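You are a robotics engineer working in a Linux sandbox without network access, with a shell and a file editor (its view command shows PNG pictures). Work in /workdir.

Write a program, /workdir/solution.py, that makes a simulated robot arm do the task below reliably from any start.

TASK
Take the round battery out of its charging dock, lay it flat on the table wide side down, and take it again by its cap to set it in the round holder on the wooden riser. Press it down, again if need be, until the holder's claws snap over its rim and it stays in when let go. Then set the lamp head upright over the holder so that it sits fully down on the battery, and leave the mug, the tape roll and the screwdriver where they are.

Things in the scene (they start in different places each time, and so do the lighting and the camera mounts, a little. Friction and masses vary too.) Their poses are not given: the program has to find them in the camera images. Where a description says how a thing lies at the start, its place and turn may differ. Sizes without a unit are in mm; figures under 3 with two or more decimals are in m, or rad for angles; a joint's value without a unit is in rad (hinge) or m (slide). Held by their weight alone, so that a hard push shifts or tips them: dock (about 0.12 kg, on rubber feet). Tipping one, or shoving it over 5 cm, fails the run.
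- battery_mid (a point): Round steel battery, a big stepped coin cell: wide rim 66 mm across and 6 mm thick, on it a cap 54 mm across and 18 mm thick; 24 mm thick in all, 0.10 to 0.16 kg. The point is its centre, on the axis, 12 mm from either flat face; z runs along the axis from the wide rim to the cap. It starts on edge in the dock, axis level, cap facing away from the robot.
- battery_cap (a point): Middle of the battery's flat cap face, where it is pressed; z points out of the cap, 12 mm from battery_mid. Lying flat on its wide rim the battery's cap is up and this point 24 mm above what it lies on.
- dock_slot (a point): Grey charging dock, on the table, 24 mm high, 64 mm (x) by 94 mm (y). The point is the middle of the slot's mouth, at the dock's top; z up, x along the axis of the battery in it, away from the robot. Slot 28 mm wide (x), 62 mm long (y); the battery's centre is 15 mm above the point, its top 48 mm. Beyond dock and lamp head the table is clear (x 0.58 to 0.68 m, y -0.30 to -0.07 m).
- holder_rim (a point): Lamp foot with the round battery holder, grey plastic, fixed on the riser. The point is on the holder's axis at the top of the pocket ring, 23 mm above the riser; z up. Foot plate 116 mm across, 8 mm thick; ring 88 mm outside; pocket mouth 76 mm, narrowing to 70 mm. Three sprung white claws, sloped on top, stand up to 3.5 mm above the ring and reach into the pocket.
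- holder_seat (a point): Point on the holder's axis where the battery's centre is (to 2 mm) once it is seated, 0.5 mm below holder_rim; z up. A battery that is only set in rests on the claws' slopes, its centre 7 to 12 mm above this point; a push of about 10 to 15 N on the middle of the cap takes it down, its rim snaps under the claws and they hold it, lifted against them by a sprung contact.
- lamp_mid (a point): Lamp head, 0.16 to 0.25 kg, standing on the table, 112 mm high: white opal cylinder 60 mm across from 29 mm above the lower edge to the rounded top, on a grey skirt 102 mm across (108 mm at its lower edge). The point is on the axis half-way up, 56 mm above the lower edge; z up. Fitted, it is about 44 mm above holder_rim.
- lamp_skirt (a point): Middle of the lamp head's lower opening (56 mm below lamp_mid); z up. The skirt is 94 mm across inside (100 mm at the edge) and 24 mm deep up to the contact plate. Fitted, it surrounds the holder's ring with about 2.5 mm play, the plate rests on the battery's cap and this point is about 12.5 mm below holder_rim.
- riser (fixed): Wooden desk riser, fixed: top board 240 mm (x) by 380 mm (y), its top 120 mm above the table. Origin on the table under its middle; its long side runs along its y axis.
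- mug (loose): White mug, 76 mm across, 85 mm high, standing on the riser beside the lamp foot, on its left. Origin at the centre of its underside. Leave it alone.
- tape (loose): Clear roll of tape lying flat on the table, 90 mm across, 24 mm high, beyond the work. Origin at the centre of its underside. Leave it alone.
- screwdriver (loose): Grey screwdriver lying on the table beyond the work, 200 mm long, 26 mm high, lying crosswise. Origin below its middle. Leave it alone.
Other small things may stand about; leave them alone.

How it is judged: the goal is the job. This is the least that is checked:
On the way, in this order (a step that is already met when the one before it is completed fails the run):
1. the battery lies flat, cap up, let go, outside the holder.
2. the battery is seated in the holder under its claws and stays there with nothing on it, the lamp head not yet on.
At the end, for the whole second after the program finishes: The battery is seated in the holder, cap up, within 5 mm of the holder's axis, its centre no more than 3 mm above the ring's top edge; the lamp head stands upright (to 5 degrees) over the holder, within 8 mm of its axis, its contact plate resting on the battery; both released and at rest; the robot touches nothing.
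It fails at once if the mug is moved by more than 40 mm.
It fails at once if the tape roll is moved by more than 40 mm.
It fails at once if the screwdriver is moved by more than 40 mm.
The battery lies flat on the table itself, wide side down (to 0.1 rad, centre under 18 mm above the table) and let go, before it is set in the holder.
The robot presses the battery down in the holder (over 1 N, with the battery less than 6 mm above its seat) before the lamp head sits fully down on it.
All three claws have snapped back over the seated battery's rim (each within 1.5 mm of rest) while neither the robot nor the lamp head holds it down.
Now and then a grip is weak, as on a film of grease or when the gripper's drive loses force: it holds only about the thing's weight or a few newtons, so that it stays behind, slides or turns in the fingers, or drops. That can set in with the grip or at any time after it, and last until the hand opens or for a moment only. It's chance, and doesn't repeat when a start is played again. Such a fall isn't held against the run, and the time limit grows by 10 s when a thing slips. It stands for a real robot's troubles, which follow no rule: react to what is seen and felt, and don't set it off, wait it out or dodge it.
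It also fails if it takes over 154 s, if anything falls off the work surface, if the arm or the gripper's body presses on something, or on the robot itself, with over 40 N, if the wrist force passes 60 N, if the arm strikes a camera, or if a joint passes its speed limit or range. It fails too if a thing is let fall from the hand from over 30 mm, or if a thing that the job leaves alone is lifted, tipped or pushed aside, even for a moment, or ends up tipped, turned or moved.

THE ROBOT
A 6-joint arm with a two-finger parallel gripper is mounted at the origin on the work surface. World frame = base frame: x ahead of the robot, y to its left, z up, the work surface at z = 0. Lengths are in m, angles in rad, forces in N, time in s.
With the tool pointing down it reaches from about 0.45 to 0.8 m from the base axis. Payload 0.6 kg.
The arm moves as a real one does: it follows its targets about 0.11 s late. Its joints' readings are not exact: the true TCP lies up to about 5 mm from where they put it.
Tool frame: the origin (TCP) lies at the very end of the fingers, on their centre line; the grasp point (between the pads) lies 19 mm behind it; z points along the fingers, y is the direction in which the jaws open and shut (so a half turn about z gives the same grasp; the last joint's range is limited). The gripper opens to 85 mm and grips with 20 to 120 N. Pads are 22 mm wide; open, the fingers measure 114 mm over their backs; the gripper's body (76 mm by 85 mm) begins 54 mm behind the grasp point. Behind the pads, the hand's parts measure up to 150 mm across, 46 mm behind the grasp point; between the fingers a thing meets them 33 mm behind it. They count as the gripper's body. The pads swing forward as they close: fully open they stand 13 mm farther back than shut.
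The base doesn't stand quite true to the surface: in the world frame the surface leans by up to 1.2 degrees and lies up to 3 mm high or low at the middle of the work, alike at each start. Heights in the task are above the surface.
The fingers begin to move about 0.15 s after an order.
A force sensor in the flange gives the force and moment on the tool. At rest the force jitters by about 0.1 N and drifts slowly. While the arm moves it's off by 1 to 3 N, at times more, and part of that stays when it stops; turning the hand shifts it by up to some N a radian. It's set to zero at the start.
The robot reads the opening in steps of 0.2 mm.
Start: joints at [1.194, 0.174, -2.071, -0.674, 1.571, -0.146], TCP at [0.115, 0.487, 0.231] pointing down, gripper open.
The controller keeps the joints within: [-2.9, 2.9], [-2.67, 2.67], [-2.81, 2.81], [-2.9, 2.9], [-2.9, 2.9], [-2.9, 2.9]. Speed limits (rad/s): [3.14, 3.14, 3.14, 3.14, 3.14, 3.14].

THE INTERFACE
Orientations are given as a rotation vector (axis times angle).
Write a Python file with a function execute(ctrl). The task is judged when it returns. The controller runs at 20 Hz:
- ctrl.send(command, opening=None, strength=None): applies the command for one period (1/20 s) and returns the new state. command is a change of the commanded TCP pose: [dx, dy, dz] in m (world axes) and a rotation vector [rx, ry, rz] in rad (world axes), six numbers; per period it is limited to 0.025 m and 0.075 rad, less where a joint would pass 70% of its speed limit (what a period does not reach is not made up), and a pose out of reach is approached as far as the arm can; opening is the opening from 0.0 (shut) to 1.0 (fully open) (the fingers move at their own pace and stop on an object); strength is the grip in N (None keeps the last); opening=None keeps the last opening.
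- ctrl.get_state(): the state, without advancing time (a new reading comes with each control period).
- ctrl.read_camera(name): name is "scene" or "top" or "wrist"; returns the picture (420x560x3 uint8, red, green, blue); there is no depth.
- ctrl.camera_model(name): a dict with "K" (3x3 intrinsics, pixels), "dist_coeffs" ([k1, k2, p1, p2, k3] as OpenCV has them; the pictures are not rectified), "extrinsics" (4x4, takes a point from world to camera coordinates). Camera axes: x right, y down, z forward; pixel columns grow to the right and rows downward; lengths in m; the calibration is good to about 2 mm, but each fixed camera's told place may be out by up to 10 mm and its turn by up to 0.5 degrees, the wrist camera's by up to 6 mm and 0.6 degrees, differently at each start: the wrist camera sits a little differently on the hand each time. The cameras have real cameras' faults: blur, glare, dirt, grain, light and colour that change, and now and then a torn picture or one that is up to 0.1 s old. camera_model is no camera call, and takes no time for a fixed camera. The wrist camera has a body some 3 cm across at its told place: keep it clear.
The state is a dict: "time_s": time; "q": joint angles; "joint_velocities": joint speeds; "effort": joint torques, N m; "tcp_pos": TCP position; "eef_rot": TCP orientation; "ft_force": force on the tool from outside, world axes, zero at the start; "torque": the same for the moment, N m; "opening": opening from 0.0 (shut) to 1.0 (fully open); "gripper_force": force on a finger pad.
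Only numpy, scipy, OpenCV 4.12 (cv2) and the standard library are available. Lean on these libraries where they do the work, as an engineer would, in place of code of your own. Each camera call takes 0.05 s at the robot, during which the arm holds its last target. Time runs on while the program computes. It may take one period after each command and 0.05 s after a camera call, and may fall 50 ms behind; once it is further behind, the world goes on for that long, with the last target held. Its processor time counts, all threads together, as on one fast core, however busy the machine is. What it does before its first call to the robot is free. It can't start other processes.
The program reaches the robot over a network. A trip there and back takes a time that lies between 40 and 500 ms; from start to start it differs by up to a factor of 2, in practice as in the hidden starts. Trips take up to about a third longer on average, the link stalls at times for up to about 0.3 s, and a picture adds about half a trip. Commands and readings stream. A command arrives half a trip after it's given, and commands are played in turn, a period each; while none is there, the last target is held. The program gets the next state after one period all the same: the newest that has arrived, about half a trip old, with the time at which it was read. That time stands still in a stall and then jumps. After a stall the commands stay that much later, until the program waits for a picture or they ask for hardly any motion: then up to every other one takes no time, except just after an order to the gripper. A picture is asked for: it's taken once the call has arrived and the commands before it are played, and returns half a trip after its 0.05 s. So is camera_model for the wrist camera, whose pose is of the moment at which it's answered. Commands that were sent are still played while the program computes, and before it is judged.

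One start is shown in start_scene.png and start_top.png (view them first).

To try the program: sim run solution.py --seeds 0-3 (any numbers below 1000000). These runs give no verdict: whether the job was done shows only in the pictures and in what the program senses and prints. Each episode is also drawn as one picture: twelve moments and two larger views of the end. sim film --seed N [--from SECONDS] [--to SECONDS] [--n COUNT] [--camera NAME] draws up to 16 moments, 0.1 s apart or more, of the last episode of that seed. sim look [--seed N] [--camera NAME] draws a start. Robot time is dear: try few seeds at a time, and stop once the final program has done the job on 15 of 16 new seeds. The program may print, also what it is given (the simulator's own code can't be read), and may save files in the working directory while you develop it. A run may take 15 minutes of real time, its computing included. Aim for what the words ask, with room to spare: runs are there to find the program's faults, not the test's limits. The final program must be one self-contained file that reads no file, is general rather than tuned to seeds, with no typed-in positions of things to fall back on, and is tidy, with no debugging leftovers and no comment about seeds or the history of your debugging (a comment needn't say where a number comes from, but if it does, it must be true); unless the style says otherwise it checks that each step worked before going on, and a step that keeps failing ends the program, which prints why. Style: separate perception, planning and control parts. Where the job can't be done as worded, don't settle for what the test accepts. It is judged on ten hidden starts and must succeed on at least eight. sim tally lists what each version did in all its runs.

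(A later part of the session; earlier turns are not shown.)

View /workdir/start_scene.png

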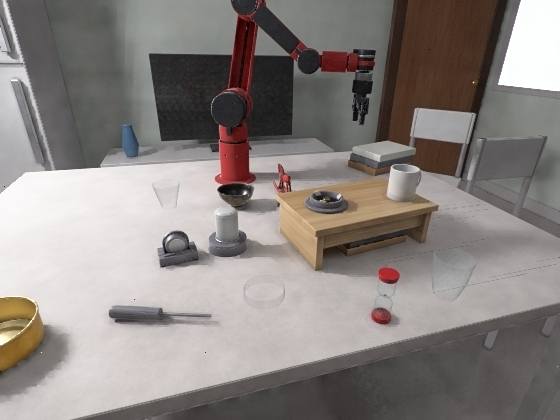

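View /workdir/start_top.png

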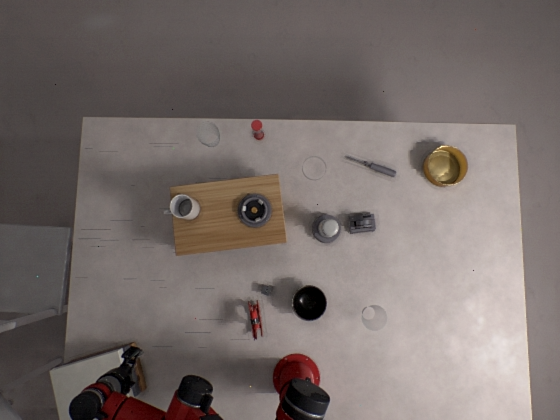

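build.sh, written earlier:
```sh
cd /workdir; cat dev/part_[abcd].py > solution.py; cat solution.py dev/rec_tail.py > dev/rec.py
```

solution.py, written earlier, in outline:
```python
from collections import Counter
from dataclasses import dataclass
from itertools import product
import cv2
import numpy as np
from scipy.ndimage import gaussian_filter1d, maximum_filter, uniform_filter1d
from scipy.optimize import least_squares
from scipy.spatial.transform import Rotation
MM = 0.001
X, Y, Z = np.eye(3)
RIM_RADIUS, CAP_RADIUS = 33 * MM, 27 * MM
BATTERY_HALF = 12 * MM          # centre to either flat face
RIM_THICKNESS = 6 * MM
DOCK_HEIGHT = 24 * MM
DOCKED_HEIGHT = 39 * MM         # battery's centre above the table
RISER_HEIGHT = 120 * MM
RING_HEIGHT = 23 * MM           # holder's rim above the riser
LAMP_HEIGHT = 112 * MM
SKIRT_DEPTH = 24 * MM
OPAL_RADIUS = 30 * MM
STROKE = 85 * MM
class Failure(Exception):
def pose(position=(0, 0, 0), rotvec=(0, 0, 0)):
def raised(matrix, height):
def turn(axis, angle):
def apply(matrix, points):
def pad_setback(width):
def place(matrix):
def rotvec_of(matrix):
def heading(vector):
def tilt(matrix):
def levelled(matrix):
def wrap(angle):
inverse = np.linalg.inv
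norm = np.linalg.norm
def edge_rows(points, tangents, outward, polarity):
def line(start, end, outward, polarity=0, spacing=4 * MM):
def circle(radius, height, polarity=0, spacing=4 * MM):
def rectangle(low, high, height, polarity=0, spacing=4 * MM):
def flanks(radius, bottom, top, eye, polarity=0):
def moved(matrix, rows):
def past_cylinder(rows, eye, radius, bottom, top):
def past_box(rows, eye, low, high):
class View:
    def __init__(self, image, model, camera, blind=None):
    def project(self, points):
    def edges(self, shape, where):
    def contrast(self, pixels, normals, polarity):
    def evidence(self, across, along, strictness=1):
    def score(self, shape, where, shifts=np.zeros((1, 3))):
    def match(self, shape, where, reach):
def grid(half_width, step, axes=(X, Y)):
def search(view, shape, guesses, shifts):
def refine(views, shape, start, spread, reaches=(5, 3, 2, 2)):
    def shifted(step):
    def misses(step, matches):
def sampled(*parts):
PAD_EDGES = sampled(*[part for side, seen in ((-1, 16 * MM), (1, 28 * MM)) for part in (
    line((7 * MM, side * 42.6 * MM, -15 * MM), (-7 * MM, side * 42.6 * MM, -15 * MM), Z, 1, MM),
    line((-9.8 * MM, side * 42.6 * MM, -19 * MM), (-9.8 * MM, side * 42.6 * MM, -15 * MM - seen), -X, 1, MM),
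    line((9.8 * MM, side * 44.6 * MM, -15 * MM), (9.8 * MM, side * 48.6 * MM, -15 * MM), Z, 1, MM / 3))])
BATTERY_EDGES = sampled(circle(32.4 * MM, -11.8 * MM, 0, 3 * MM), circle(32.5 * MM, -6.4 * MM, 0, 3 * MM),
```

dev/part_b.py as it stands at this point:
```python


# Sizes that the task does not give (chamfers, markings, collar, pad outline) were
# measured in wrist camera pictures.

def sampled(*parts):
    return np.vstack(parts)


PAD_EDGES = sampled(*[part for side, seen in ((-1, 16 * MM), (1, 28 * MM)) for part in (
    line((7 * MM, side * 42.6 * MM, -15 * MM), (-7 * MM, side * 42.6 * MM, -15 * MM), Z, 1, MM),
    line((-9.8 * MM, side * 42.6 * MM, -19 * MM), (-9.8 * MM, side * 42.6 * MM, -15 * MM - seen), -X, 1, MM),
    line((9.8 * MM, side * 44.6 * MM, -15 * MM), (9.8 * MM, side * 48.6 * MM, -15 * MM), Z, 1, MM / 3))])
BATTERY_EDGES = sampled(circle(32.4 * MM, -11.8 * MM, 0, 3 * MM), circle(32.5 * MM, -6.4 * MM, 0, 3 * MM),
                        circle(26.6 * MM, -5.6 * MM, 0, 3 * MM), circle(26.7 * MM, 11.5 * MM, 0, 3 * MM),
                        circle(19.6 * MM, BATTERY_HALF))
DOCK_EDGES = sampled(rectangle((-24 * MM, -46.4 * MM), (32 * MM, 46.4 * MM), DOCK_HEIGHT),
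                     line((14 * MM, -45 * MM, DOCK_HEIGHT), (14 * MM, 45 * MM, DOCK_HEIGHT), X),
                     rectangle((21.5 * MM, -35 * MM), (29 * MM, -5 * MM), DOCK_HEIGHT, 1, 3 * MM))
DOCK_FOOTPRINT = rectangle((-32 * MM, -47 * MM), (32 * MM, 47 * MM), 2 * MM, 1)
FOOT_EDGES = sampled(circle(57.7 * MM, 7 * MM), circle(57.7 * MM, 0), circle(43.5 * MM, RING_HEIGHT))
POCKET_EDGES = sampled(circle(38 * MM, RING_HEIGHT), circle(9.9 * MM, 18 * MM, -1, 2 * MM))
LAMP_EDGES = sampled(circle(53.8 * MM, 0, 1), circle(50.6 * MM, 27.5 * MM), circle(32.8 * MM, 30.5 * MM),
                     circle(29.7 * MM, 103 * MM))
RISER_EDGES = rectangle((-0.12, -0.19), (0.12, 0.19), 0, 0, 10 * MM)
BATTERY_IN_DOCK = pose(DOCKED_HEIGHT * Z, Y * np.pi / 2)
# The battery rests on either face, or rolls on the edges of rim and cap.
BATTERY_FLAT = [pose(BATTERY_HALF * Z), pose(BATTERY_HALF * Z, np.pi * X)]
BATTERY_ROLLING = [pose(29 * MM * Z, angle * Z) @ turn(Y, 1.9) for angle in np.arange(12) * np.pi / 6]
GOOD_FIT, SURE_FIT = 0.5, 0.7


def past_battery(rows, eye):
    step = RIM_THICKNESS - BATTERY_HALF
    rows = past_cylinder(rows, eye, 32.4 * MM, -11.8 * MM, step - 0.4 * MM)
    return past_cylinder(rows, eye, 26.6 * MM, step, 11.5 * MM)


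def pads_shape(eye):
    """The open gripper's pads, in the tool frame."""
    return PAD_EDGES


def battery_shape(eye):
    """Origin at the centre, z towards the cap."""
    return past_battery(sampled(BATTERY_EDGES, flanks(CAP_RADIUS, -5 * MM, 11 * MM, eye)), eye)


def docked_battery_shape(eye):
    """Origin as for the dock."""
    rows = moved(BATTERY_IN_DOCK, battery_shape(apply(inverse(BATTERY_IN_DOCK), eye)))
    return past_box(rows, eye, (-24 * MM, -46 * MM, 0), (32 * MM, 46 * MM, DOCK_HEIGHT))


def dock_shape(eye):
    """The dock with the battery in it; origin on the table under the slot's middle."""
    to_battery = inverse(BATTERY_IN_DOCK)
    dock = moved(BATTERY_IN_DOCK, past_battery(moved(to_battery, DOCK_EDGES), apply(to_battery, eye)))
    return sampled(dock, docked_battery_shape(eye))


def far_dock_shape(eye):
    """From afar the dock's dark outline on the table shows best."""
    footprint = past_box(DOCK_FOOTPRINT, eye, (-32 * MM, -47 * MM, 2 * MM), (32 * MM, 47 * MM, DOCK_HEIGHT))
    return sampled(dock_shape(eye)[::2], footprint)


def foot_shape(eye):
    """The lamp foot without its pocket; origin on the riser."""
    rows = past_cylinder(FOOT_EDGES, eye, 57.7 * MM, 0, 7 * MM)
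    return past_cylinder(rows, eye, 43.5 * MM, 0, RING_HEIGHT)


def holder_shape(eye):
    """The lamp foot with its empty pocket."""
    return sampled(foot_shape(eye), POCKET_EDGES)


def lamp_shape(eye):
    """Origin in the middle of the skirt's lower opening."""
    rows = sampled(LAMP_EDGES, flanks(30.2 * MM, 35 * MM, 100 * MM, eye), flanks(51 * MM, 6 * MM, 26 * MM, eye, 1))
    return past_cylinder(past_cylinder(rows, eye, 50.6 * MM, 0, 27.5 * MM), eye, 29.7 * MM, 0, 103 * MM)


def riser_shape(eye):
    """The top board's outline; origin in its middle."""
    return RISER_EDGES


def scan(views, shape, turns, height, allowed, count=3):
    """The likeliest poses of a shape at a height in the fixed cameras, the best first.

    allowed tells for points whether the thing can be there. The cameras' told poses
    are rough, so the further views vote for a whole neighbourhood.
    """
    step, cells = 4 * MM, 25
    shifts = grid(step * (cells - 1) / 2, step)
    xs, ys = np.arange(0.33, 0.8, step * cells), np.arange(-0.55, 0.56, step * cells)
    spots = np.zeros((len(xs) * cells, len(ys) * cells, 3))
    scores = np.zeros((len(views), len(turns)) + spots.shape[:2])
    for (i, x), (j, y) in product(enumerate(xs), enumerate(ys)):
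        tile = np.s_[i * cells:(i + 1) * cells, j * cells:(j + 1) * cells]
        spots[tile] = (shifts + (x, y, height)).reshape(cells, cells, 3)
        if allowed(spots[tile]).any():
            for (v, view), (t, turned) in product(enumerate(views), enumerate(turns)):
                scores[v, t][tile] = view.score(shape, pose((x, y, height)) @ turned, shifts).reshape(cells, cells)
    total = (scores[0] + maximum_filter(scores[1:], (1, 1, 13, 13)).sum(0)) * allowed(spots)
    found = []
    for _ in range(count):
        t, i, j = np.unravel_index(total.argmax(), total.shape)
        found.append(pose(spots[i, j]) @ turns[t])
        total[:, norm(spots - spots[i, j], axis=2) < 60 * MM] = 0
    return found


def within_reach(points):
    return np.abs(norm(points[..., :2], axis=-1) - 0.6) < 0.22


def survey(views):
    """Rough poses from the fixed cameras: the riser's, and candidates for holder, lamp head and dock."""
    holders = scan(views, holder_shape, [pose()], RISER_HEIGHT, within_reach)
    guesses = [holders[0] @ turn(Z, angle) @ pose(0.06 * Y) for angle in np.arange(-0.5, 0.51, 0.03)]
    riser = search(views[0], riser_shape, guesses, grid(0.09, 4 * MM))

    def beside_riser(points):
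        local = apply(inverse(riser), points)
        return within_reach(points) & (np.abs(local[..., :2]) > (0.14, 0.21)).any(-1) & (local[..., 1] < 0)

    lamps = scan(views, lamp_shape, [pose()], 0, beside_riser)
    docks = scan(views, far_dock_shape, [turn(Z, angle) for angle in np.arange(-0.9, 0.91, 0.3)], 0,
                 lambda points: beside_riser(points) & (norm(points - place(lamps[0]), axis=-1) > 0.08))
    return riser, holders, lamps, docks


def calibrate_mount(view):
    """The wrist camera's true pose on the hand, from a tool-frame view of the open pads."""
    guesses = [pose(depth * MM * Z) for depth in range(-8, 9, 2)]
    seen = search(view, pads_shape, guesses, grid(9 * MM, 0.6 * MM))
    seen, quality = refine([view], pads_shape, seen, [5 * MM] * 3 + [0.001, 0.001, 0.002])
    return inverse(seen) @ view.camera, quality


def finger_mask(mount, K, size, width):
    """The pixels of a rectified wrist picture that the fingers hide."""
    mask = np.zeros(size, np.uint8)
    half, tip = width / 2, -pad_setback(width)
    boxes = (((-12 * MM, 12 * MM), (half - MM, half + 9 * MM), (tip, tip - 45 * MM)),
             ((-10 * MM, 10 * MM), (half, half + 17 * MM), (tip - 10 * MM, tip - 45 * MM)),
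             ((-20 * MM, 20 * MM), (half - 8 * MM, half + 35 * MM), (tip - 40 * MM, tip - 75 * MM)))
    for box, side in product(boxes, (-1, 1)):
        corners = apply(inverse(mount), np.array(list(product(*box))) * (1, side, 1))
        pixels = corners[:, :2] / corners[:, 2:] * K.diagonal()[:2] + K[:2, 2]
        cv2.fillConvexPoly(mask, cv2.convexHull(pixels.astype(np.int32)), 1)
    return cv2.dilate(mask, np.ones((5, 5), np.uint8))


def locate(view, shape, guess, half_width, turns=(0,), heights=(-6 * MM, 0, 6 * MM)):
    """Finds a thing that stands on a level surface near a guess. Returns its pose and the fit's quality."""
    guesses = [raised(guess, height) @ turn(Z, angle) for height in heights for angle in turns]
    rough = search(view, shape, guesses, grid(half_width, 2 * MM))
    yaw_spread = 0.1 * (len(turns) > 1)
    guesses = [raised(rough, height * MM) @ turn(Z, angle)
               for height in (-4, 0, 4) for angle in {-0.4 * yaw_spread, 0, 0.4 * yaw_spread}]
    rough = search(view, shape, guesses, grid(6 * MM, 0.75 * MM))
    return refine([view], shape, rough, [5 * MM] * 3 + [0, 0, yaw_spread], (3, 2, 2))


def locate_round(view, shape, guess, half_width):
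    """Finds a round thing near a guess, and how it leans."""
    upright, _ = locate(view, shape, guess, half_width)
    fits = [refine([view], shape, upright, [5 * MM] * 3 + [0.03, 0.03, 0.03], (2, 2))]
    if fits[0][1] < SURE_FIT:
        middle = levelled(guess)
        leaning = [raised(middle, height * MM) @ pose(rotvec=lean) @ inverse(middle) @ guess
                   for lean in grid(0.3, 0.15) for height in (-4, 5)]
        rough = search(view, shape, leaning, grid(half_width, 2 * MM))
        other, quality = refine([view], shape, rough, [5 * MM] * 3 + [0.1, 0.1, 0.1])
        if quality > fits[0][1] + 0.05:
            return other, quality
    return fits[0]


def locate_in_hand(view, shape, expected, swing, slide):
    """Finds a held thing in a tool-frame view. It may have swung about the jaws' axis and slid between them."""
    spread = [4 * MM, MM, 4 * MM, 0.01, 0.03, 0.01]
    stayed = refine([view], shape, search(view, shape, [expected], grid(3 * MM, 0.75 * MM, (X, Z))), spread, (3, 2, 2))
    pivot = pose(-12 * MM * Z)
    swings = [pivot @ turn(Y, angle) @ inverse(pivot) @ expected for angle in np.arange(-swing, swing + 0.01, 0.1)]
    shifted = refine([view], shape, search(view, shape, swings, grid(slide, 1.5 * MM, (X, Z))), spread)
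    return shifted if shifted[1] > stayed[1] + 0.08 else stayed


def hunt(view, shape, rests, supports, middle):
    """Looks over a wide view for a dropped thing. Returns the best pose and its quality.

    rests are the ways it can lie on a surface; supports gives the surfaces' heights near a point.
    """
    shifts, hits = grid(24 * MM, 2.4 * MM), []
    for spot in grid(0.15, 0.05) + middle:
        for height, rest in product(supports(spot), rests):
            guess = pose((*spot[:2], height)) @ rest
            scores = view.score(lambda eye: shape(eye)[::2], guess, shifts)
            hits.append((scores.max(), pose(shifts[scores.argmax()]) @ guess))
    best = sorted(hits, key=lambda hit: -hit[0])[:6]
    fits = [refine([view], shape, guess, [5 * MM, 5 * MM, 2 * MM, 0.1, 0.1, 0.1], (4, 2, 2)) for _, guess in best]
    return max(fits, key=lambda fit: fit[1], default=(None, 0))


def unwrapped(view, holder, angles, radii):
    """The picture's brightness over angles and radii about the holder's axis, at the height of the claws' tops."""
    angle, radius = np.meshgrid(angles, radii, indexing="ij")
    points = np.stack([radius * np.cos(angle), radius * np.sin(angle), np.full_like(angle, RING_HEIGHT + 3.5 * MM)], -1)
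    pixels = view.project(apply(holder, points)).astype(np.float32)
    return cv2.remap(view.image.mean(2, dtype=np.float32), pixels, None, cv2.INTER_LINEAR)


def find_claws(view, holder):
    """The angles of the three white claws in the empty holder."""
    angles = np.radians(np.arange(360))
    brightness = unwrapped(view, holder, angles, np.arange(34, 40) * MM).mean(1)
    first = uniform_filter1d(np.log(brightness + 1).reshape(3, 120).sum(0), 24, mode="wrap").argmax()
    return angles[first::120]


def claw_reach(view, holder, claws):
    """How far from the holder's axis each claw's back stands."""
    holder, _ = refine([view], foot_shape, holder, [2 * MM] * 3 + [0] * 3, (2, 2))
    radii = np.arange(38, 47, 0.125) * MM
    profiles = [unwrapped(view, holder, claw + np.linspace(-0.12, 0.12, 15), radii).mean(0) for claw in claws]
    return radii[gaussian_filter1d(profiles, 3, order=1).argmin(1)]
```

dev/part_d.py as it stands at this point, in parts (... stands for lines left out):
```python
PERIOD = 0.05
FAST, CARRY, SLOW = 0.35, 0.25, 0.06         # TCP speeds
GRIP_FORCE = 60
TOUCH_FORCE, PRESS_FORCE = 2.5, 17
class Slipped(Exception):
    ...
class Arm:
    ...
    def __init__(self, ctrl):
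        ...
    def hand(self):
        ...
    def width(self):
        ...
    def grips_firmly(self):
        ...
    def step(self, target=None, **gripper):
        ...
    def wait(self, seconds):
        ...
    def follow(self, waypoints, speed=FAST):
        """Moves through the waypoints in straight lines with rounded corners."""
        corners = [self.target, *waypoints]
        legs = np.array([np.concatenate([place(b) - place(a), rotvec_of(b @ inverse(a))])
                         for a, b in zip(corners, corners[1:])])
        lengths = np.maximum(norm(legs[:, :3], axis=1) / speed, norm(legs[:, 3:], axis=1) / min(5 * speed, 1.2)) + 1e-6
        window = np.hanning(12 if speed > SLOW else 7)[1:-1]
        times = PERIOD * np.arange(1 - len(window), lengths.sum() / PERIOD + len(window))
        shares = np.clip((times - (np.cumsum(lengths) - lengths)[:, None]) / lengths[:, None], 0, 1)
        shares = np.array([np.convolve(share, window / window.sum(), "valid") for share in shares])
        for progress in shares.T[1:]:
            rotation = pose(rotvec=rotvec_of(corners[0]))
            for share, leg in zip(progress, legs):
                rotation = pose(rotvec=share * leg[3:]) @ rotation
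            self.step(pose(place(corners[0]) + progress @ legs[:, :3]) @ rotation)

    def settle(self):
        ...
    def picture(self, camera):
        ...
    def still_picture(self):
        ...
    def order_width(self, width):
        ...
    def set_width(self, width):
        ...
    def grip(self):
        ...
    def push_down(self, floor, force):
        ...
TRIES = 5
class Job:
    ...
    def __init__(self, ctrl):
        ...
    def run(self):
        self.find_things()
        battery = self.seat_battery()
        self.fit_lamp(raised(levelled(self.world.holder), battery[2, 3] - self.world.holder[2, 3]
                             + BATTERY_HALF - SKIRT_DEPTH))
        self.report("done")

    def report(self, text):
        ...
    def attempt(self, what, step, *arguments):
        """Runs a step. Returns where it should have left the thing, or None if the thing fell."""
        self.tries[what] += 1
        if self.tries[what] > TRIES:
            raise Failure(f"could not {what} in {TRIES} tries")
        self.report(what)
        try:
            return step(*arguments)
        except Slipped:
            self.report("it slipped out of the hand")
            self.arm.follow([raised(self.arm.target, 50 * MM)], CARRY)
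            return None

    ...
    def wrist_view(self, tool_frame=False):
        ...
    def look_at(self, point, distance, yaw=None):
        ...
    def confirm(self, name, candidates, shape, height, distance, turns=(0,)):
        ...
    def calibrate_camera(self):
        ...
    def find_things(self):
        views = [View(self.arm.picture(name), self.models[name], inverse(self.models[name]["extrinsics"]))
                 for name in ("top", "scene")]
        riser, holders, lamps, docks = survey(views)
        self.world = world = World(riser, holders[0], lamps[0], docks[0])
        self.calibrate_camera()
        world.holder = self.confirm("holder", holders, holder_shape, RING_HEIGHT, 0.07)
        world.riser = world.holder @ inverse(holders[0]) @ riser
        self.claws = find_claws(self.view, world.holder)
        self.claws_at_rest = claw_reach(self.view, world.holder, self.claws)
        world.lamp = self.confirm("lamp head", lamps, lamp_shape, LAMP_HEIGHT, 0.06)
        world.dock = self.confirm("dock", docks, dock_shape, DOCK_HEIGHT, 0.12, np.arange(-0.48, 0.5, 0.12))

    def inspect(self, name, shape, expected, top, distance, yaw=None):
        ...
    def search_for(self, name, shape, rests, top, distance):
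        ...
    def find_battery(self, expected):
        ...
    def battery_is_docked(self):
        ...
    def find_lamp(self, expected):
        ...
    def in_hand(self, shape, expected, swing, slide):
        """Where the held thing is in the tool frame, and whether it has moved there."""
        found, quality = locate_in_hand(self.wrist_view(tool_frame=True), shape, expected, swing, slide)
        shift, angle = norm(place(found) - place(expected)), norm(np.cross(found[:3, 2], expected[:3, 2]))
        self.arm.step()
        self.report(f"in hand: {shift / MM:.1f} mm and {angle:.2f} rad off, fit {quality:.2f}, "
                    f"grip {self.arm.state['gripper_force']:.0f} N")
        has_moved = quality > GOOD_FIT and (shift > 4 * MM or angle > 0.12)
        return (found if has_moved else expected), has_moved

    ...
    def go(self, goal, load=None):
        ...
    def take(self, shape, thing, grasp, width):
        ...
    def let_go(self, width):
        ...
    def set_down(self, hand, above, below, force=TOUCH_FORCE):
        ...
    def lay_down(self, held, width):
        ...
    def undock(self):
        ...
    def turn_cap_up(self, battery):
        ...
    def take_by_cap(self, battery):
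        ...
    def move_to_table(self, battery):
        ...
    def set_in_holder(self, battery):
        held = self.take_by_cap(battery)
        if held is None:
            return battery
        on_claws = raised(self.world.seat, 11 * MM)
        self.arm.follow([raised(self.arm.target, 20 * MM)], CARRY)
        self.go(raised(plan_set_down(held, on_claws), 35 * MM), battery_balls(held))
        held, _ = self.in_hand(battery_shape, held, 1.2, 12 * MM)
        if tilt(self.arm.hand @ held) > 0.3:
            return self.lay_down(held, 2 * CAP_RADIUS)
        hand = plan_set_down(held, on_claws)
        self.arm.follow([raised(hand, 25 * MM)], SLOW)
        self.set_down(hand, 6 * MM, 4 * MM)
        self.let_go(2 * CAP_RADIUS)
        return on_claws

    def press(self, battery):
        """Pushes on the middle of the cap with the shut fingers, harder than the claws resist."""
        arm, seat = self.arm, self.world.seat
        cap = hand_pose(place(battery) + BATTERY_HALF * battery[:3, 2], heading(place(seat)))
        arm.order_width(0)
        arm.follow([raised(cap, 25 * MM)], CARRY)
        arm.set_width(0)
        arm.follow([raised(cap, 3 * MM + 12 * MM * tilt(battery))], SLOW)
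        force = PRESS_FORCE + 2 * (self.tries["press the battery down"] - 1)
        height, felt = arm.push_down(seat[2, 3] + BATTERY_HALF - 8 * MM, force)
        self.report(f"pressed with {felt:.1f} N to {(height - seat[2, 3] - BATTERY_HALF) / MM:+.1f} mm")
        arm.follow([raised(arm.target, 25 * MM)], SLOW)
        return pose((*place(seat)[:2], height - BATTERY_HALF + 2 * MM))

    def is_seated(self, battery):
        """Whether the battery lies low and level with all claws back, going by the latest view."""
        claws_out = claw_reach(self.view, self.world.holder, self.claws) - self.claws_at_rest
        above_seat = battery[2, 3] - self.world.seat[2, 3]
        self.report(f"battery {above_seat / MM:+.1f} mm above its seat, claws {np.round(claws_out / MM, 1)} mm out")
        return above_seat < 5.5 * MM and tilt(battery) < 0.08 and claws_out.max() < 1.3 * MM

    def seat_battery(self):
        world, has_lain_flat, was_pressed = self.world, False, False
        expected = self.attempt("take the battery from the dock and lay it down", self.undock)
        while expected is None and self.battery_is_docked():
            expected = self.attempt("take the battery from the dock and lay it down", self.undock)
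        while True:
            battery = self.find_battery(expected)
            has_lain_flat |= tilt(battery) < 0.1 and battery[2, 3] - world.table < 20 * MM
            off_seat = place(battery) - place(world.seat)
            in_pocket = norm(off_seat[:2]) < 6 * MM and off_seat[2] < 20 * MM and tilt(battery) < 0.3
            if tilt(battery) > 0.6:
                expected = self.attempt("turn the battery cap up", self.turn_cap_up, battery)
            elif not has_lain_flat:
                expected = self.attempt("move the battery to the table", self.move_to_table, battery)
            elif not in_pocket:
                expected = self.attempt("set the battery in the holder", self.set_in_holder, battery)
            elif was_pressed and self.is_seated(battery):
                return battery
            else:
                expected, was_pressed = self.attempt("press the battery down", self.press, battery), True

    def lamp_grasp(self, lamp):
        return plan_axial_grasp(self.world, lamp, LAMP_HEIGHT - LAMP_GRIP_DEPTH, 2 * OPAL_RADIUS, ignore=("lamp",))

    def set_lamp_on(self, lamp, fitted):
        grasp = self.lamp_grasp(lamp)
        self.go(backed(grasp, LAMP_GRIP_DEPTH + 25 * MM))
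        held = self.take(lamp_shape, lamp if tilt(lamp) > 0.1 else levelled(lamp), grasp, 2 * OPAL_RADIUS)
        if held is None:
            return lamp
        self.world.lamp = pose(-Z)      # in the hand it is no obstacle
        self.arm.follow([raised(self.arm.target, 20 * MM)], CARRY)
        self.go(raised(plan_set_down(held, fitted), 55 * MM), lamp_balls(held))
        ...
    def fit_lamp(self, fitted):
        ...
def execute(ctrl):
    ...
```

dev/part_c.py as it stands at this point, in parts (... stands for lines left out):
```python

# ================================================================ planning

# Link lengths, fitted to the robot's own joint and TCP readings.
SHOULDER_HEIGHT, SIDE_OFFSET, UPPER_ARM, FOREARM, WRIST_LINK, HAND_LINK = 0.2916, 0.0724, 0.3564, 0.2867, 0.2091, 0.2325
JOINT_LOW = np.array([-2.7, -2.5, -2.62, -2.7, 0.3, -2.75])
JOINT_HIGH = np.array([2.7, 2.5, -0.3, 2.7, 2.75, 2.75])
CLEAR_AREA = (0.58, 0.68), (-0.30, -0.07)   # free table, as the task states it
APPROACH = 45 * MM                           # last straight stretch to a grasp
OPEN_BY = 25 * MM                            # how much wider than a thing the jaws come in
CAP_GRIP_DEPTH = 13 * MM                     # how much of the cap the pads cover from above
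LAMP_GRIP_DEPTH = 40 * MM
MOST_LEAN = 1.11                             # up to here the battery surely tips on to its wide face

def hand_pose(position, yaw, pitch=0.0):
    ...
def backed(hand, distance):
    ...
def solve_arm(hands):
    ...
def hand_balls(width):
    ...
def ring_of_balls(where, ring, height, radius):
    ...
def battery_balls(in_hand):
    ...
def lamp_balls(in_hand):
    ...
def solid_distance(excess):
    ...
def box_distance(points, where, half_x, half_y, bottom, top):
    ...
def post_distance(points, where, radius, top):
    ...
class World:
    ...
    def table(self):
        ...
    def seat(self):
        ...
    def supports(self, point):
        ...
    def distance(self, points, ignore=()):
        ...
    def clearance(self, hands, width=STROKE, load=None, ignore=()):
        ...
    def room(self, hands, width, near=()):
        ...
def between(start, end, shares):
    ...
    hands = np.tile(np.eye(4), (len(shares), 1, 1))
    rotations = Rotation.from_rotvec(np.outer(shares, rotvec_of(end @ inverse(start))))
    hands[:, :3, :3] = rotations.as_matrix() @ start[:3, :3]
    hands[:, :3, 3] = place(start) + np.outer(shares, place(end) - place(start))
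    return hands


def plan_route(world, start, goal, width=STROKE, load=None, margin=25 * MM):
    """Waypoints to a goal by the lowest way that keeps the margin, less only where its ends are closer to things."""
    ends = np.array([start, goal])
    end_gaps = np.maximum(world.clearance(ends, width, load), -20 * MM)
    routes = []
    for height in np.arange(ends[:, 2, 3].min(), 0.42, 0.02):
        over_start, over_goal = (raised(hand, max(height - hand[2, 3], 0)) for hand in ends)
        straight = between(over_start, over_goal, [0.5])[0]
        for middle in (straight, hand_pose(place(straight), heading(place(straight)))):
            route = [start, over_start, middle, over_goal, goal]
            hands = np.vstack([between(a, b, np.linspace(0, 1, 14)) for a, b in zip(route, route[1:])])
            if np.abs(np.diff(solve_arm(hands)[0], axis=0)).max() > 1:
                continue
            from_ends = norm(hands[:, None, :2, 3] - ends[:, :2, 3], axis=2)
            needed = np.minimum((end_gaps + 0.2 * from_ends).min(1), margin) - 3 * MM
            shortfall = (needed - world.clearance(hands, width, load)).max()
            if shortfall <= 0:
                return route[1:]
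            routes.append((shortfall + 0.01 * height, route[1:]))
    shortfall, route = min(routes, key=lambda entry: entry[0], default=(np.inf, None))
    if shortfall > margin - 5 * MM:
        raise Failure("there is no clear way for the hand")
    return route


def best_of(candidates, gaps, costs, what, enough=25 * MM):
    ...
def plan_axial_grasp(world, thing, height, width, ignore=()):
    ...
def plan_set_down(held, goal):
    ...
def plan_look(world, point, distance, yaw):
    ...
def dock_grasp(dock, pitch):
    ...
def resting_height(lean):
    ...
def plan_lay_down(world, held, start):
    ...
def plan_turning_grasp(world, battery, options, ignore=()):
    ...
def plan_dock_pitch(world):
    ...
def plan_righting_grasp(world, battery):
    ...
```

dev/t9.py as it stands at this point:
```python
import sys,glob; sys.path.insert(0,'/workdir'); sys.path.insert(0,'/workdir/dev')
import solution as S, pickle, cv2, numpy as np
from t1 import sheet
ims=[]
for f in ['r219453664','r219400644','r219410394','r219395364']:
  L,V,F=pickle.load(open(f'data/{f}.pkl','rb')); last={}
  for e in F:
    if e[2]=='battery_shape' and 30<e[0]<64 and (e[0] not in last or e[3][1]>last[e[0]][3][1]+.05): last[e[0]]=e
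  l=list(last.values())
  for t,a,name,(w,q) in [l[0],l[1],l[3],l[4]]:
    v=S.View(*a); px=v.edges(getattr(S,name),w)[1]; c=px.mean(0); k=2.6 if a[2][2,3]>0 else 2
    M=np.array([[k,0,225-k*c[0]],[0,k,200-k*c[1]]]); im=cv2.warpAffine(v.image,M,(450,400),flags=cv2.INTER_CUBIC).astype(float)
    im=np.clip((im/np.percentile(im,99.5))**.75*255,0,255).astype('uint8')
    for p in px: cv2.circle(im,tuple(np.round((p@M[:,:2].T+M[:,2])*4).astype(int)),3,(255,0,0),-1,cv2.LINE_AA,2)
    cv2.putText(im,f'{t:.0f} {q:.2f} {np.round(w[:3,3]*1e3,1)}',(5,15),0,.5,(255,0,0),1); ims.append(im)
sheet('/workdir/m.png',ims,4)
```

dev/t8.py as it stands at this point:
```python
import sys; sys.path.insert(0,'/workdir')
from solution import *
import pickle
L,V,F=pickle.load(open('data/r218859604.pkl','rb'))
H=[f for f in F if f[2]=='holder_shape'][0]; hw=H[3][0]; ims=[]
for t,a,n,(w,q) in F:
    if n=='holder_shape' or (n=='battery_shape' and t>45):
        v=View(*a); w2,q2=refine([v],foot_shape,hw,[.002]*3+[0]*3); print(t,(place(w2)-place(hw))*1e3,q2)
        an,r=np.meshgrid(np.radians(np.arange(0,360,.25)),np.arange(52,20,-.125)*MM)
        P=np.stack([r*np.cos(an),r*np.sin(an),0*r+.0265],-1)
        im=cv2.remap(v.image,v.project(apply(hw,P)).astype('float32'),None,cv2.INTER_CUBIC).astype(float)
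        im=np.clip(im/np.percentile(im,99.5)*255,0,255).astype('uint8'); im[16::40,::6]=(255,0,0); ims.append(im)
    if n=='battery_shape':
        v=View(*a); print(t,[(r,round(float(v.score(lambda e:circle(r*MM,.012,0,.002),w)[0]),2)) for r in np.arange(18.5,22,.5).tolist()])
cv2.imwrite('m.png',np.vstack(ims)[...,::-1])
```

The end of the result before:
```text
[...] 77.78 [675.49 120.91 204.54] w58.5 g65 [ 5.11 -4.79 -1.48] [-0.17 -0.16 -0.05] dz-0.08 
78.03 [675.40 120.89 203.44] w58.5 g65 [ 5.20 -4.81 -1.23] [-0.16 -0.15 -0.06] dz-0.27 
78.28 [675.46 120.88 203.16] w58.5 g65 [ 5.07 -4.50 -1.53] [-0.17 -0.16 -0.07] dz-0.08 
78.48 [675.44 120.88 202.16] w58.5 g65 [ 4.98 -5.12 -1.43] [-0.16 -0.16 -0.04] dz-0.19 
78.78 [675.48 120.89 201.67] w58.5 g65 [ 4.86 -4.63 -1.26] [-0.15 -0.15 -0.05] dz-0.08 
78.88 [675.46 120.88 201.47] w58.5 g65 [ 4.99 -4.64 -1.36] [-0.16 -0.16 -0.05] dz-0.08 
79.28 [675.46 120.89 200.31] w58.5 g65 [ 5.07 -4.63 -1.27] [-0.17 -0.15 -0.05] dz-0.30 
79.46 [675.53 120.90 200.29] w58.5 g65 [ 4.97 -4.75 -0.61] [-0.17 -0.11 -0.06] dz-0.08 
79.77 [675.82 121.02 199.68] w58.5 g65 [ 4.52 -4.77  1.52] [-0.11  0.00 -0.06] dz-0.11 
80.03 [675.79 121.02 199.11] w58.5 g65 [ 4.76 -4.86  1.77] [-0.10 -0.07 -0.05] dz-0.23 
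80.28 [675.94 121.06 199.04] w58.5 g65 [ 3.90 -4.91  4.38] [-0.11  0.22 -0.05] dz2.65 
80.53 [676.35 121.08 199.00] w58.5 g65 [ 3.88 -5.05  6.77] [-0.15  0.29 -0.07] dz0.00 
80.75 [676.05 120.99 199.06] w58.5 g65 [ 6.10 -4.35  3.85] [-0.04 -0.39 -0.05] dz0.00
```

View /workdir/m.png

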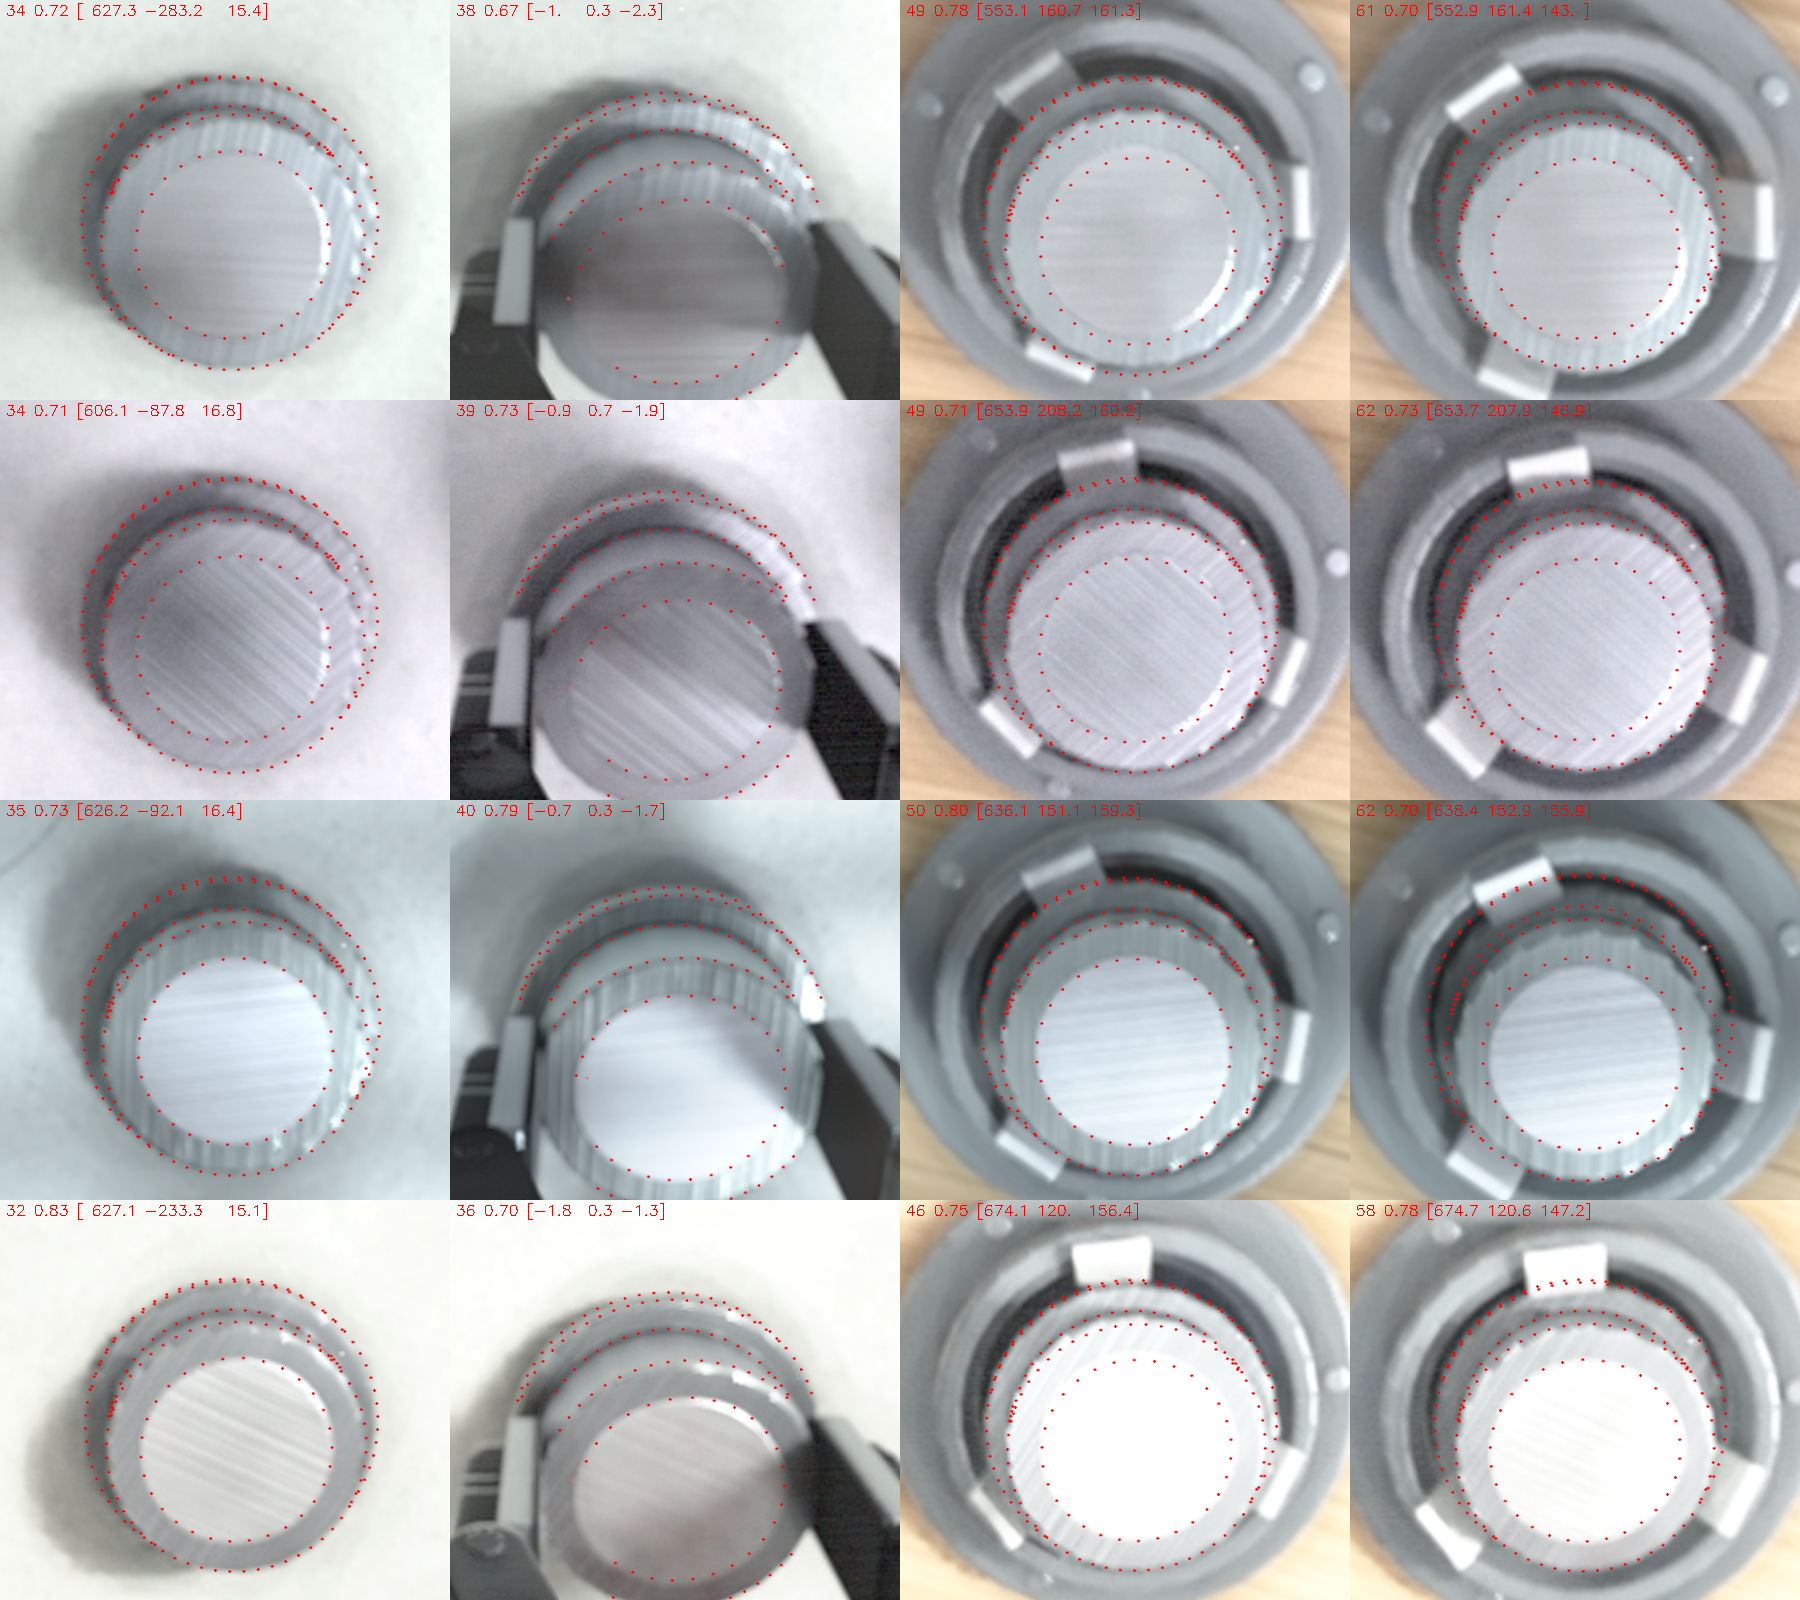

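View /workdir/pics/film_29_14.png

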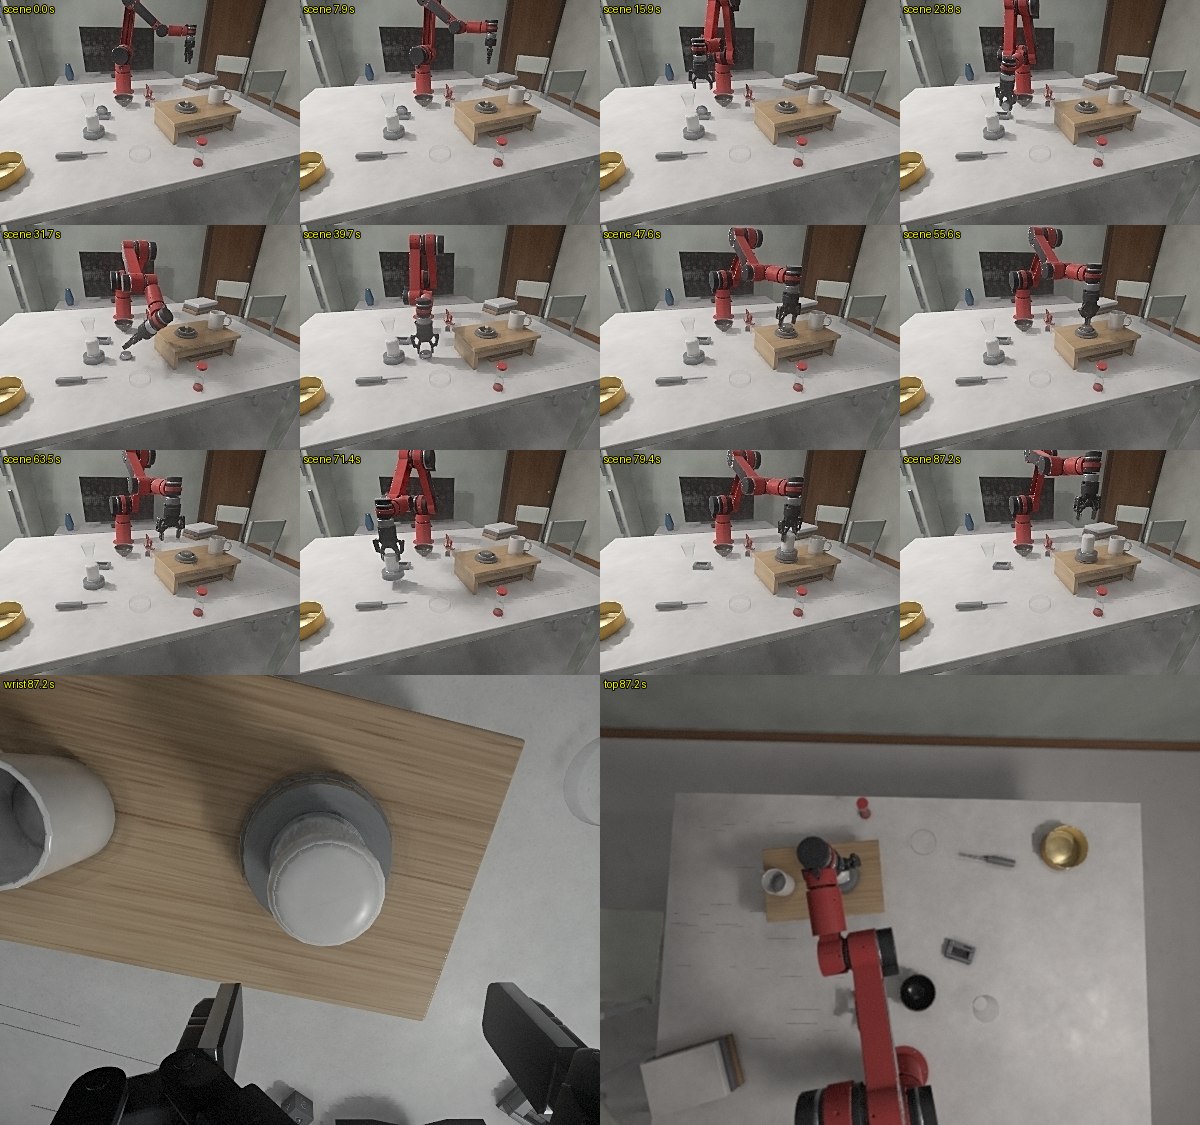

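```bash
cd /workdir; python3 - <<'E'
s=open('dev/part_b.py').read()
i=s.index('BATTERY_EDGES =');j=s.index('DOCK_EDGES =')
s=s[:i]+'''BATTERY_EDGES = sampled(circle(32.7 * MM, -11.8 * MM, 0, 3 * MM), circle(32.7 * MM, -6.4 * MM, 0, 3 * MM),
                        circle(26.8 * MM, -5.6 * MM, 0, 3 * MM), circle(26.9 * MM, 11.5 * MM, 0, 3 * MM),
                        circle(19.9 * MM, BATTERY_HALF))
'''+s[j:]
s=s.replace("past_cylinder(rows, eye, 32.4 * MM","past_cylinder(rows, eye, 32.7 * MM").replace("past_cylinder(rows, eye, 26.6 * MM","past_cylinder(rows, eye, 26.8 * MM")
s=s.replace("57.7 * MM","57.3 * MM").replace("43.5 * MM","43.3 * MM").replace("circle(38 * MM, RING_HEIGHT)","circle(37.8 * MM, RING_HEIGHT)")
open('dev/part_b.py','w').write(s)

s=open('dev/part_d.py').read()
s=s.replace('''        lengths = np.maximum(norm(legs[:, :3], axis=1) / speed, norm(legs[:, 3:], axis=1) / min(5 * speed, 1.2)) + 1e-6
''','''        lengths = np.array([travel_time(a, b, speed) for a, b in zip(corners, corners[1:])]) + 1e-6
''')
i=s.index('    def press(');j=s.index('    def lamp_grasp')
s=s[:i]+'''    def press(self, battery):
        """Pushes on the middle of the cap with the shut fingers. Returns the cap's height once seated, or None."""
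        arm, seat = self.arm, self.world.seat
        seated_cap = seat[2, 3] + BATTERY_HALF
        cap = hand_pose(place(battery) + BATTERY_HALF * battery[:3, 2], heading(place(seat)))
        cap[2, 3] = max(cap[2, 3], seated_cap + 4 * MM)
        arm.order_width(0)
        arm.follow([raised(cap, 25 * MM)], CARRY)
        arm.set_width(0)
        arm.follow([raised(cap, 3 * MM + 12 * MM * tilt(battery))], SLOW)
        bottom, felt = arm.push_down(seated_cap - 10 * MM, PRESS_FORCE)
        self.report(f"pressed with {felt:.1f} N to {(bottom - seated_cap) / MM:+.1f} mm")
        # Let go, then feel whether it has come up again.
        arm.follow([raised(arm.target, 15 * MM)], SLOW)
        _, resistance = arm.push_down(bottom + 8 * MM, TOUCH_FORCE)
        arm.follow([raised(arm.target, 15 * MM)], CARRY)
        if bottom > seated_cap + 2 * MM or resistance > TOUCH_FORCE:
            self.report("it has not stayed down")
            return None
        view = self.look_at(place(seat), 0.07)
        claws_out = claw_reach(view, self.world.holder, self.claws) - self.claws_at_rest
        self.report(f"it stays down, claws {np.round(claws_out / MM, 1)} mm out")
        return bottom + SPRING_BACK if felt > 0.8 * PRESS_FORCE and claws_out.max() < 1.3 * MM else None

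    def seat_battery(self):
        """Works until the battery is seated, and returns the height of its cap."""
        world, has_lain_flat = self.world, False
        while True:
            expected = self.attempt("take the battery from the dock and lay it down", self.undock)
            if expected is not None or not self.battery_is_docked():
                break
        while True:
            battery = self.find_battery(expected)
            has_lain_flat |= tilt(battery) < 0.1 and battery[2, 3] - world.table < 20 * MM
            off_seat = place(battery) - place(world.seat)
            in_pocket = norm(off_seat[:2]) < 6.5 * MM and off_seat[2] < 20 * MM and tilt(battery) < 0.3
            if tilt(battery) > 0.6:
                expected = self.attempt("turn the battery cap up", self.turn_cap_up, battery)
            elif not has_lain_flat:
                expected = self.attempt("move the battery to the table", self.move_to_table, battery)
            elif not in_pocket:
                expected = self.attempt("set the battery in the holder", self.set_in_holder, battery)
            else:
                cap_height = self.attempt("press the battery down", self.press, battery)
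                if cap_height is not None:
                    return cap_height
                expected = raised(world.seat, 5 * MM)

'''+s[j:]
s=s.replace('''        battery = self.seat_battery()
        self.fit_lamp(raised(levelled(self.world.holder), battery[2, 3] - self.world.holder[2, 3]
                             + BATTERY_HALF - SKIRT_DEPTH))
''','''        cap_height = self.seat_battery()
        self.fit_lamp(pose((*place(self.world.holder)[:2], cap_height - SKIRT_DEPTH)))
''')
s=s.replace('''TRIES = 5
''','''TRIES = 5
SPRING_BACK = 2.5 * MM      # from the pocket's floor up to the claws
CLAW_BACK = 40.3 * MM       # radius of a claw's back at rest
''')
s=s.replace("self.claws_at_rest = claw_reach(self.view, world.holder, self.claws)","self.claws_at_rest = np.maximum(claw_reach(self.view, world.holder, self.claws), CLAW_BACK)")
s=s.replace('''"""Runs a step. Returns where it should have left the thing, or None if the thing fell."""''','''"""Runs a step and returns its result, or None if the thing fell."""''')
s=s.replace("shift > 4 * MM or","shift > 5 * MM or")
s=s.replace('''self.set_down(hand, 6 * MM, 4 * MM)''','''self.set_down(hand, 7 * MM, 4 * MM)''')
open('dev/part_d.py','w').write(s)
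s=open('dev/part_c.py').read()
s=s.replace('''def plan_route''','''def travel_time(start, end, speed):
    """How long the straight way takes at a TCP speed, with the hand's turning and the joints kept slow enough."""
    joints = solve_arm(between(start, end, np.linspace(0, 1, 11)))[0]
    return max(norm(place(end) - place(start)) / speed, norm(rotvec_of(end @ inverse(start))) / min(5 * speed, 1.2),
               10 * np.abs(wrap(np.diff(joints, axis=0))).max() / JOINT_SPEED)


def plan_route''')
s=s.replace('''CLEAR_AREA =''','''JOINT_SPEED = 1.7
CLEAR_AREA =''',1)
open('dev/part_c.py','w').write(s)
E
sh dev/build.sh; cat > dev/t10.py <<'E'
import sys; sys.path.insert(0,'/workdir')
from solution import *
import pickle
np.set_printoptions(precision=1,suppress=True,linewidth=190)
for f in ['r219453664','r219400644','r219410394','r219395364','r218859604']:
  L,V,F=pickle.load(open(f'data/{f}.pkl','rb')); seen=set(); print(f)
  for t,a,n,(w,q) in F:
    if t in seen or t>66: continue
    seen.add(t); v=View(*a)
    if n=='holder_shape': hw,q=locate(v,holder_shape,w,.01); cl=find_claws(v,hw); print(' H',place(w)*1e3,place(hw)*1e3,round(q,2),claw_reach(v,hw,cl)*1e3)
    if n=='dock_shape': r=refine([v],dock_shape,w,[.005]*3+[0,0,.05]); print(' D',place(w)*1e3,place(r[0])*1e3,round(r[1],2))
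    if n=='battery_shape' and a[2][2,3]>0:
        r=locate_round(v,battery_shape,levelled(w),.014); print(' B',t,place(w)*1e3,place(r[0])*1e3,round(r[1],2), claw_reach(v,hw,cl)*1e3 if 45<t<72 else '')
E
OMP_NUM_THREADS=1 python3 dev/t10.py
```

```text
r219453664
 H [553.9 161.3 122.3] [554.3 161.5 123.6] 0.82 [39.6 40.2 40.1]
 D [ 375.7 -207.8    3.5] [ 375.6 -207.8    2.9] 0.76
 D [ 375.3 -207.2    1.4] [ 376.4 -206.6    2.3] 0.76
 B 33.6083 [ 627.3 -283.2   15.4] [ 627.1 -283.2   14.1] 0.73 
 B 48.7 [553.1 160.7 161.3] [552.7 160.5 159.4] 0.77 [39.4 39.9 40. ]
 B 61.0417 [552.9 161.4 143. ] [553.2 161.  146.1] 0.74 [39.5 40.  40. ]
r219400644
 H [654.  208.1 123.1] [654.3 208.4 124.4] 0.84 [39.8 39.9 40.8]
 D [ 407.3 -192.7    1.2] [ 407.4 -192.6    1.5] 0.76
 D [ 407.6 -192.1    1.7] [ 408.8 -192.1    2.7] 0.8
 B 34.15 [606.1 -87.8  16.8] [605.6 -87.7  15.3] 0.73 
 B 48.8167 [653.9 208.2 160.2] [653.7 207.8 158.3] 0.76 [39.6 39.5 40.2]
 B 61.6833 [653.7 207.9 146.9] [653.4 207.8 145.8] 0.72 [39.6 39.8 40.4]
r219410394
 H [635.6 151.1 122.4] [635.9 151.3 123.6] 0.84 [39.8 39.9 40. ]
 D [ 570.4 -250.7    1.9] [ 570.3 -250.7    1.5] 0.76
 D [ 570.  -250.4    0.7] [ 570.8 -249.7    0.9] 0.78
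 B 35.15 [626.2 -92.1  16.4] [625.8 -92.2  14.6] 0.73 
 B 49.525 [636.1 151.1 159.3] [635.5 151.  157.3] 0.8 [39.9 39.8 40. ]
 B 62.1417 [638.4 152.9 155.9] [638.1 152.8 154.7] 0.71 [39.8 40.  39.9]
r219395364
 H [675.3 120.8 122.4] [675.6 120.9 123.5] 0.84 [40.1 40.5 41.1]
 D [ 488.9 -233.7    1.5] [ 488.9 -233.6    1.2] 0.82
 D [ 489.1 -233.6    2.4] [ 489.3 -233.9    2.7] 0.78
 B 32.075 [ 627.1 -233.3   15.1] [ 626.7 -233.2   13.4] 0.8 
 B 46.3083 [674.1 120.  156.4] [674.1 120.  155.8] 0.81 [39.9 39.8 40.9]
 B 58.4167 [674.7 120.6 147.2] [674.3 120.5 145.9] 0.78 [40.  40.2 40.9]
r218859604
 H [582.7 199.9 122.3] [583.  200.2 123.5] 0.78 [39.8 40.6 39.9]
 D [ 488.  -172.1    2.6] [ 488.  -172.2    2.3] 0.78
 D [ 489.1 -172.     2.9] [ 488.6 -172.1    2.7] 0.78
 B 34.7 [ 600.5 -232.9   12.5] [ 599.8 -232.5    8.4] 0.73 
 B 49.225 [583.5 200.2 159.3] [583.2 199.9 158.3] 0.83 [39.8 40.6 39.9]
```

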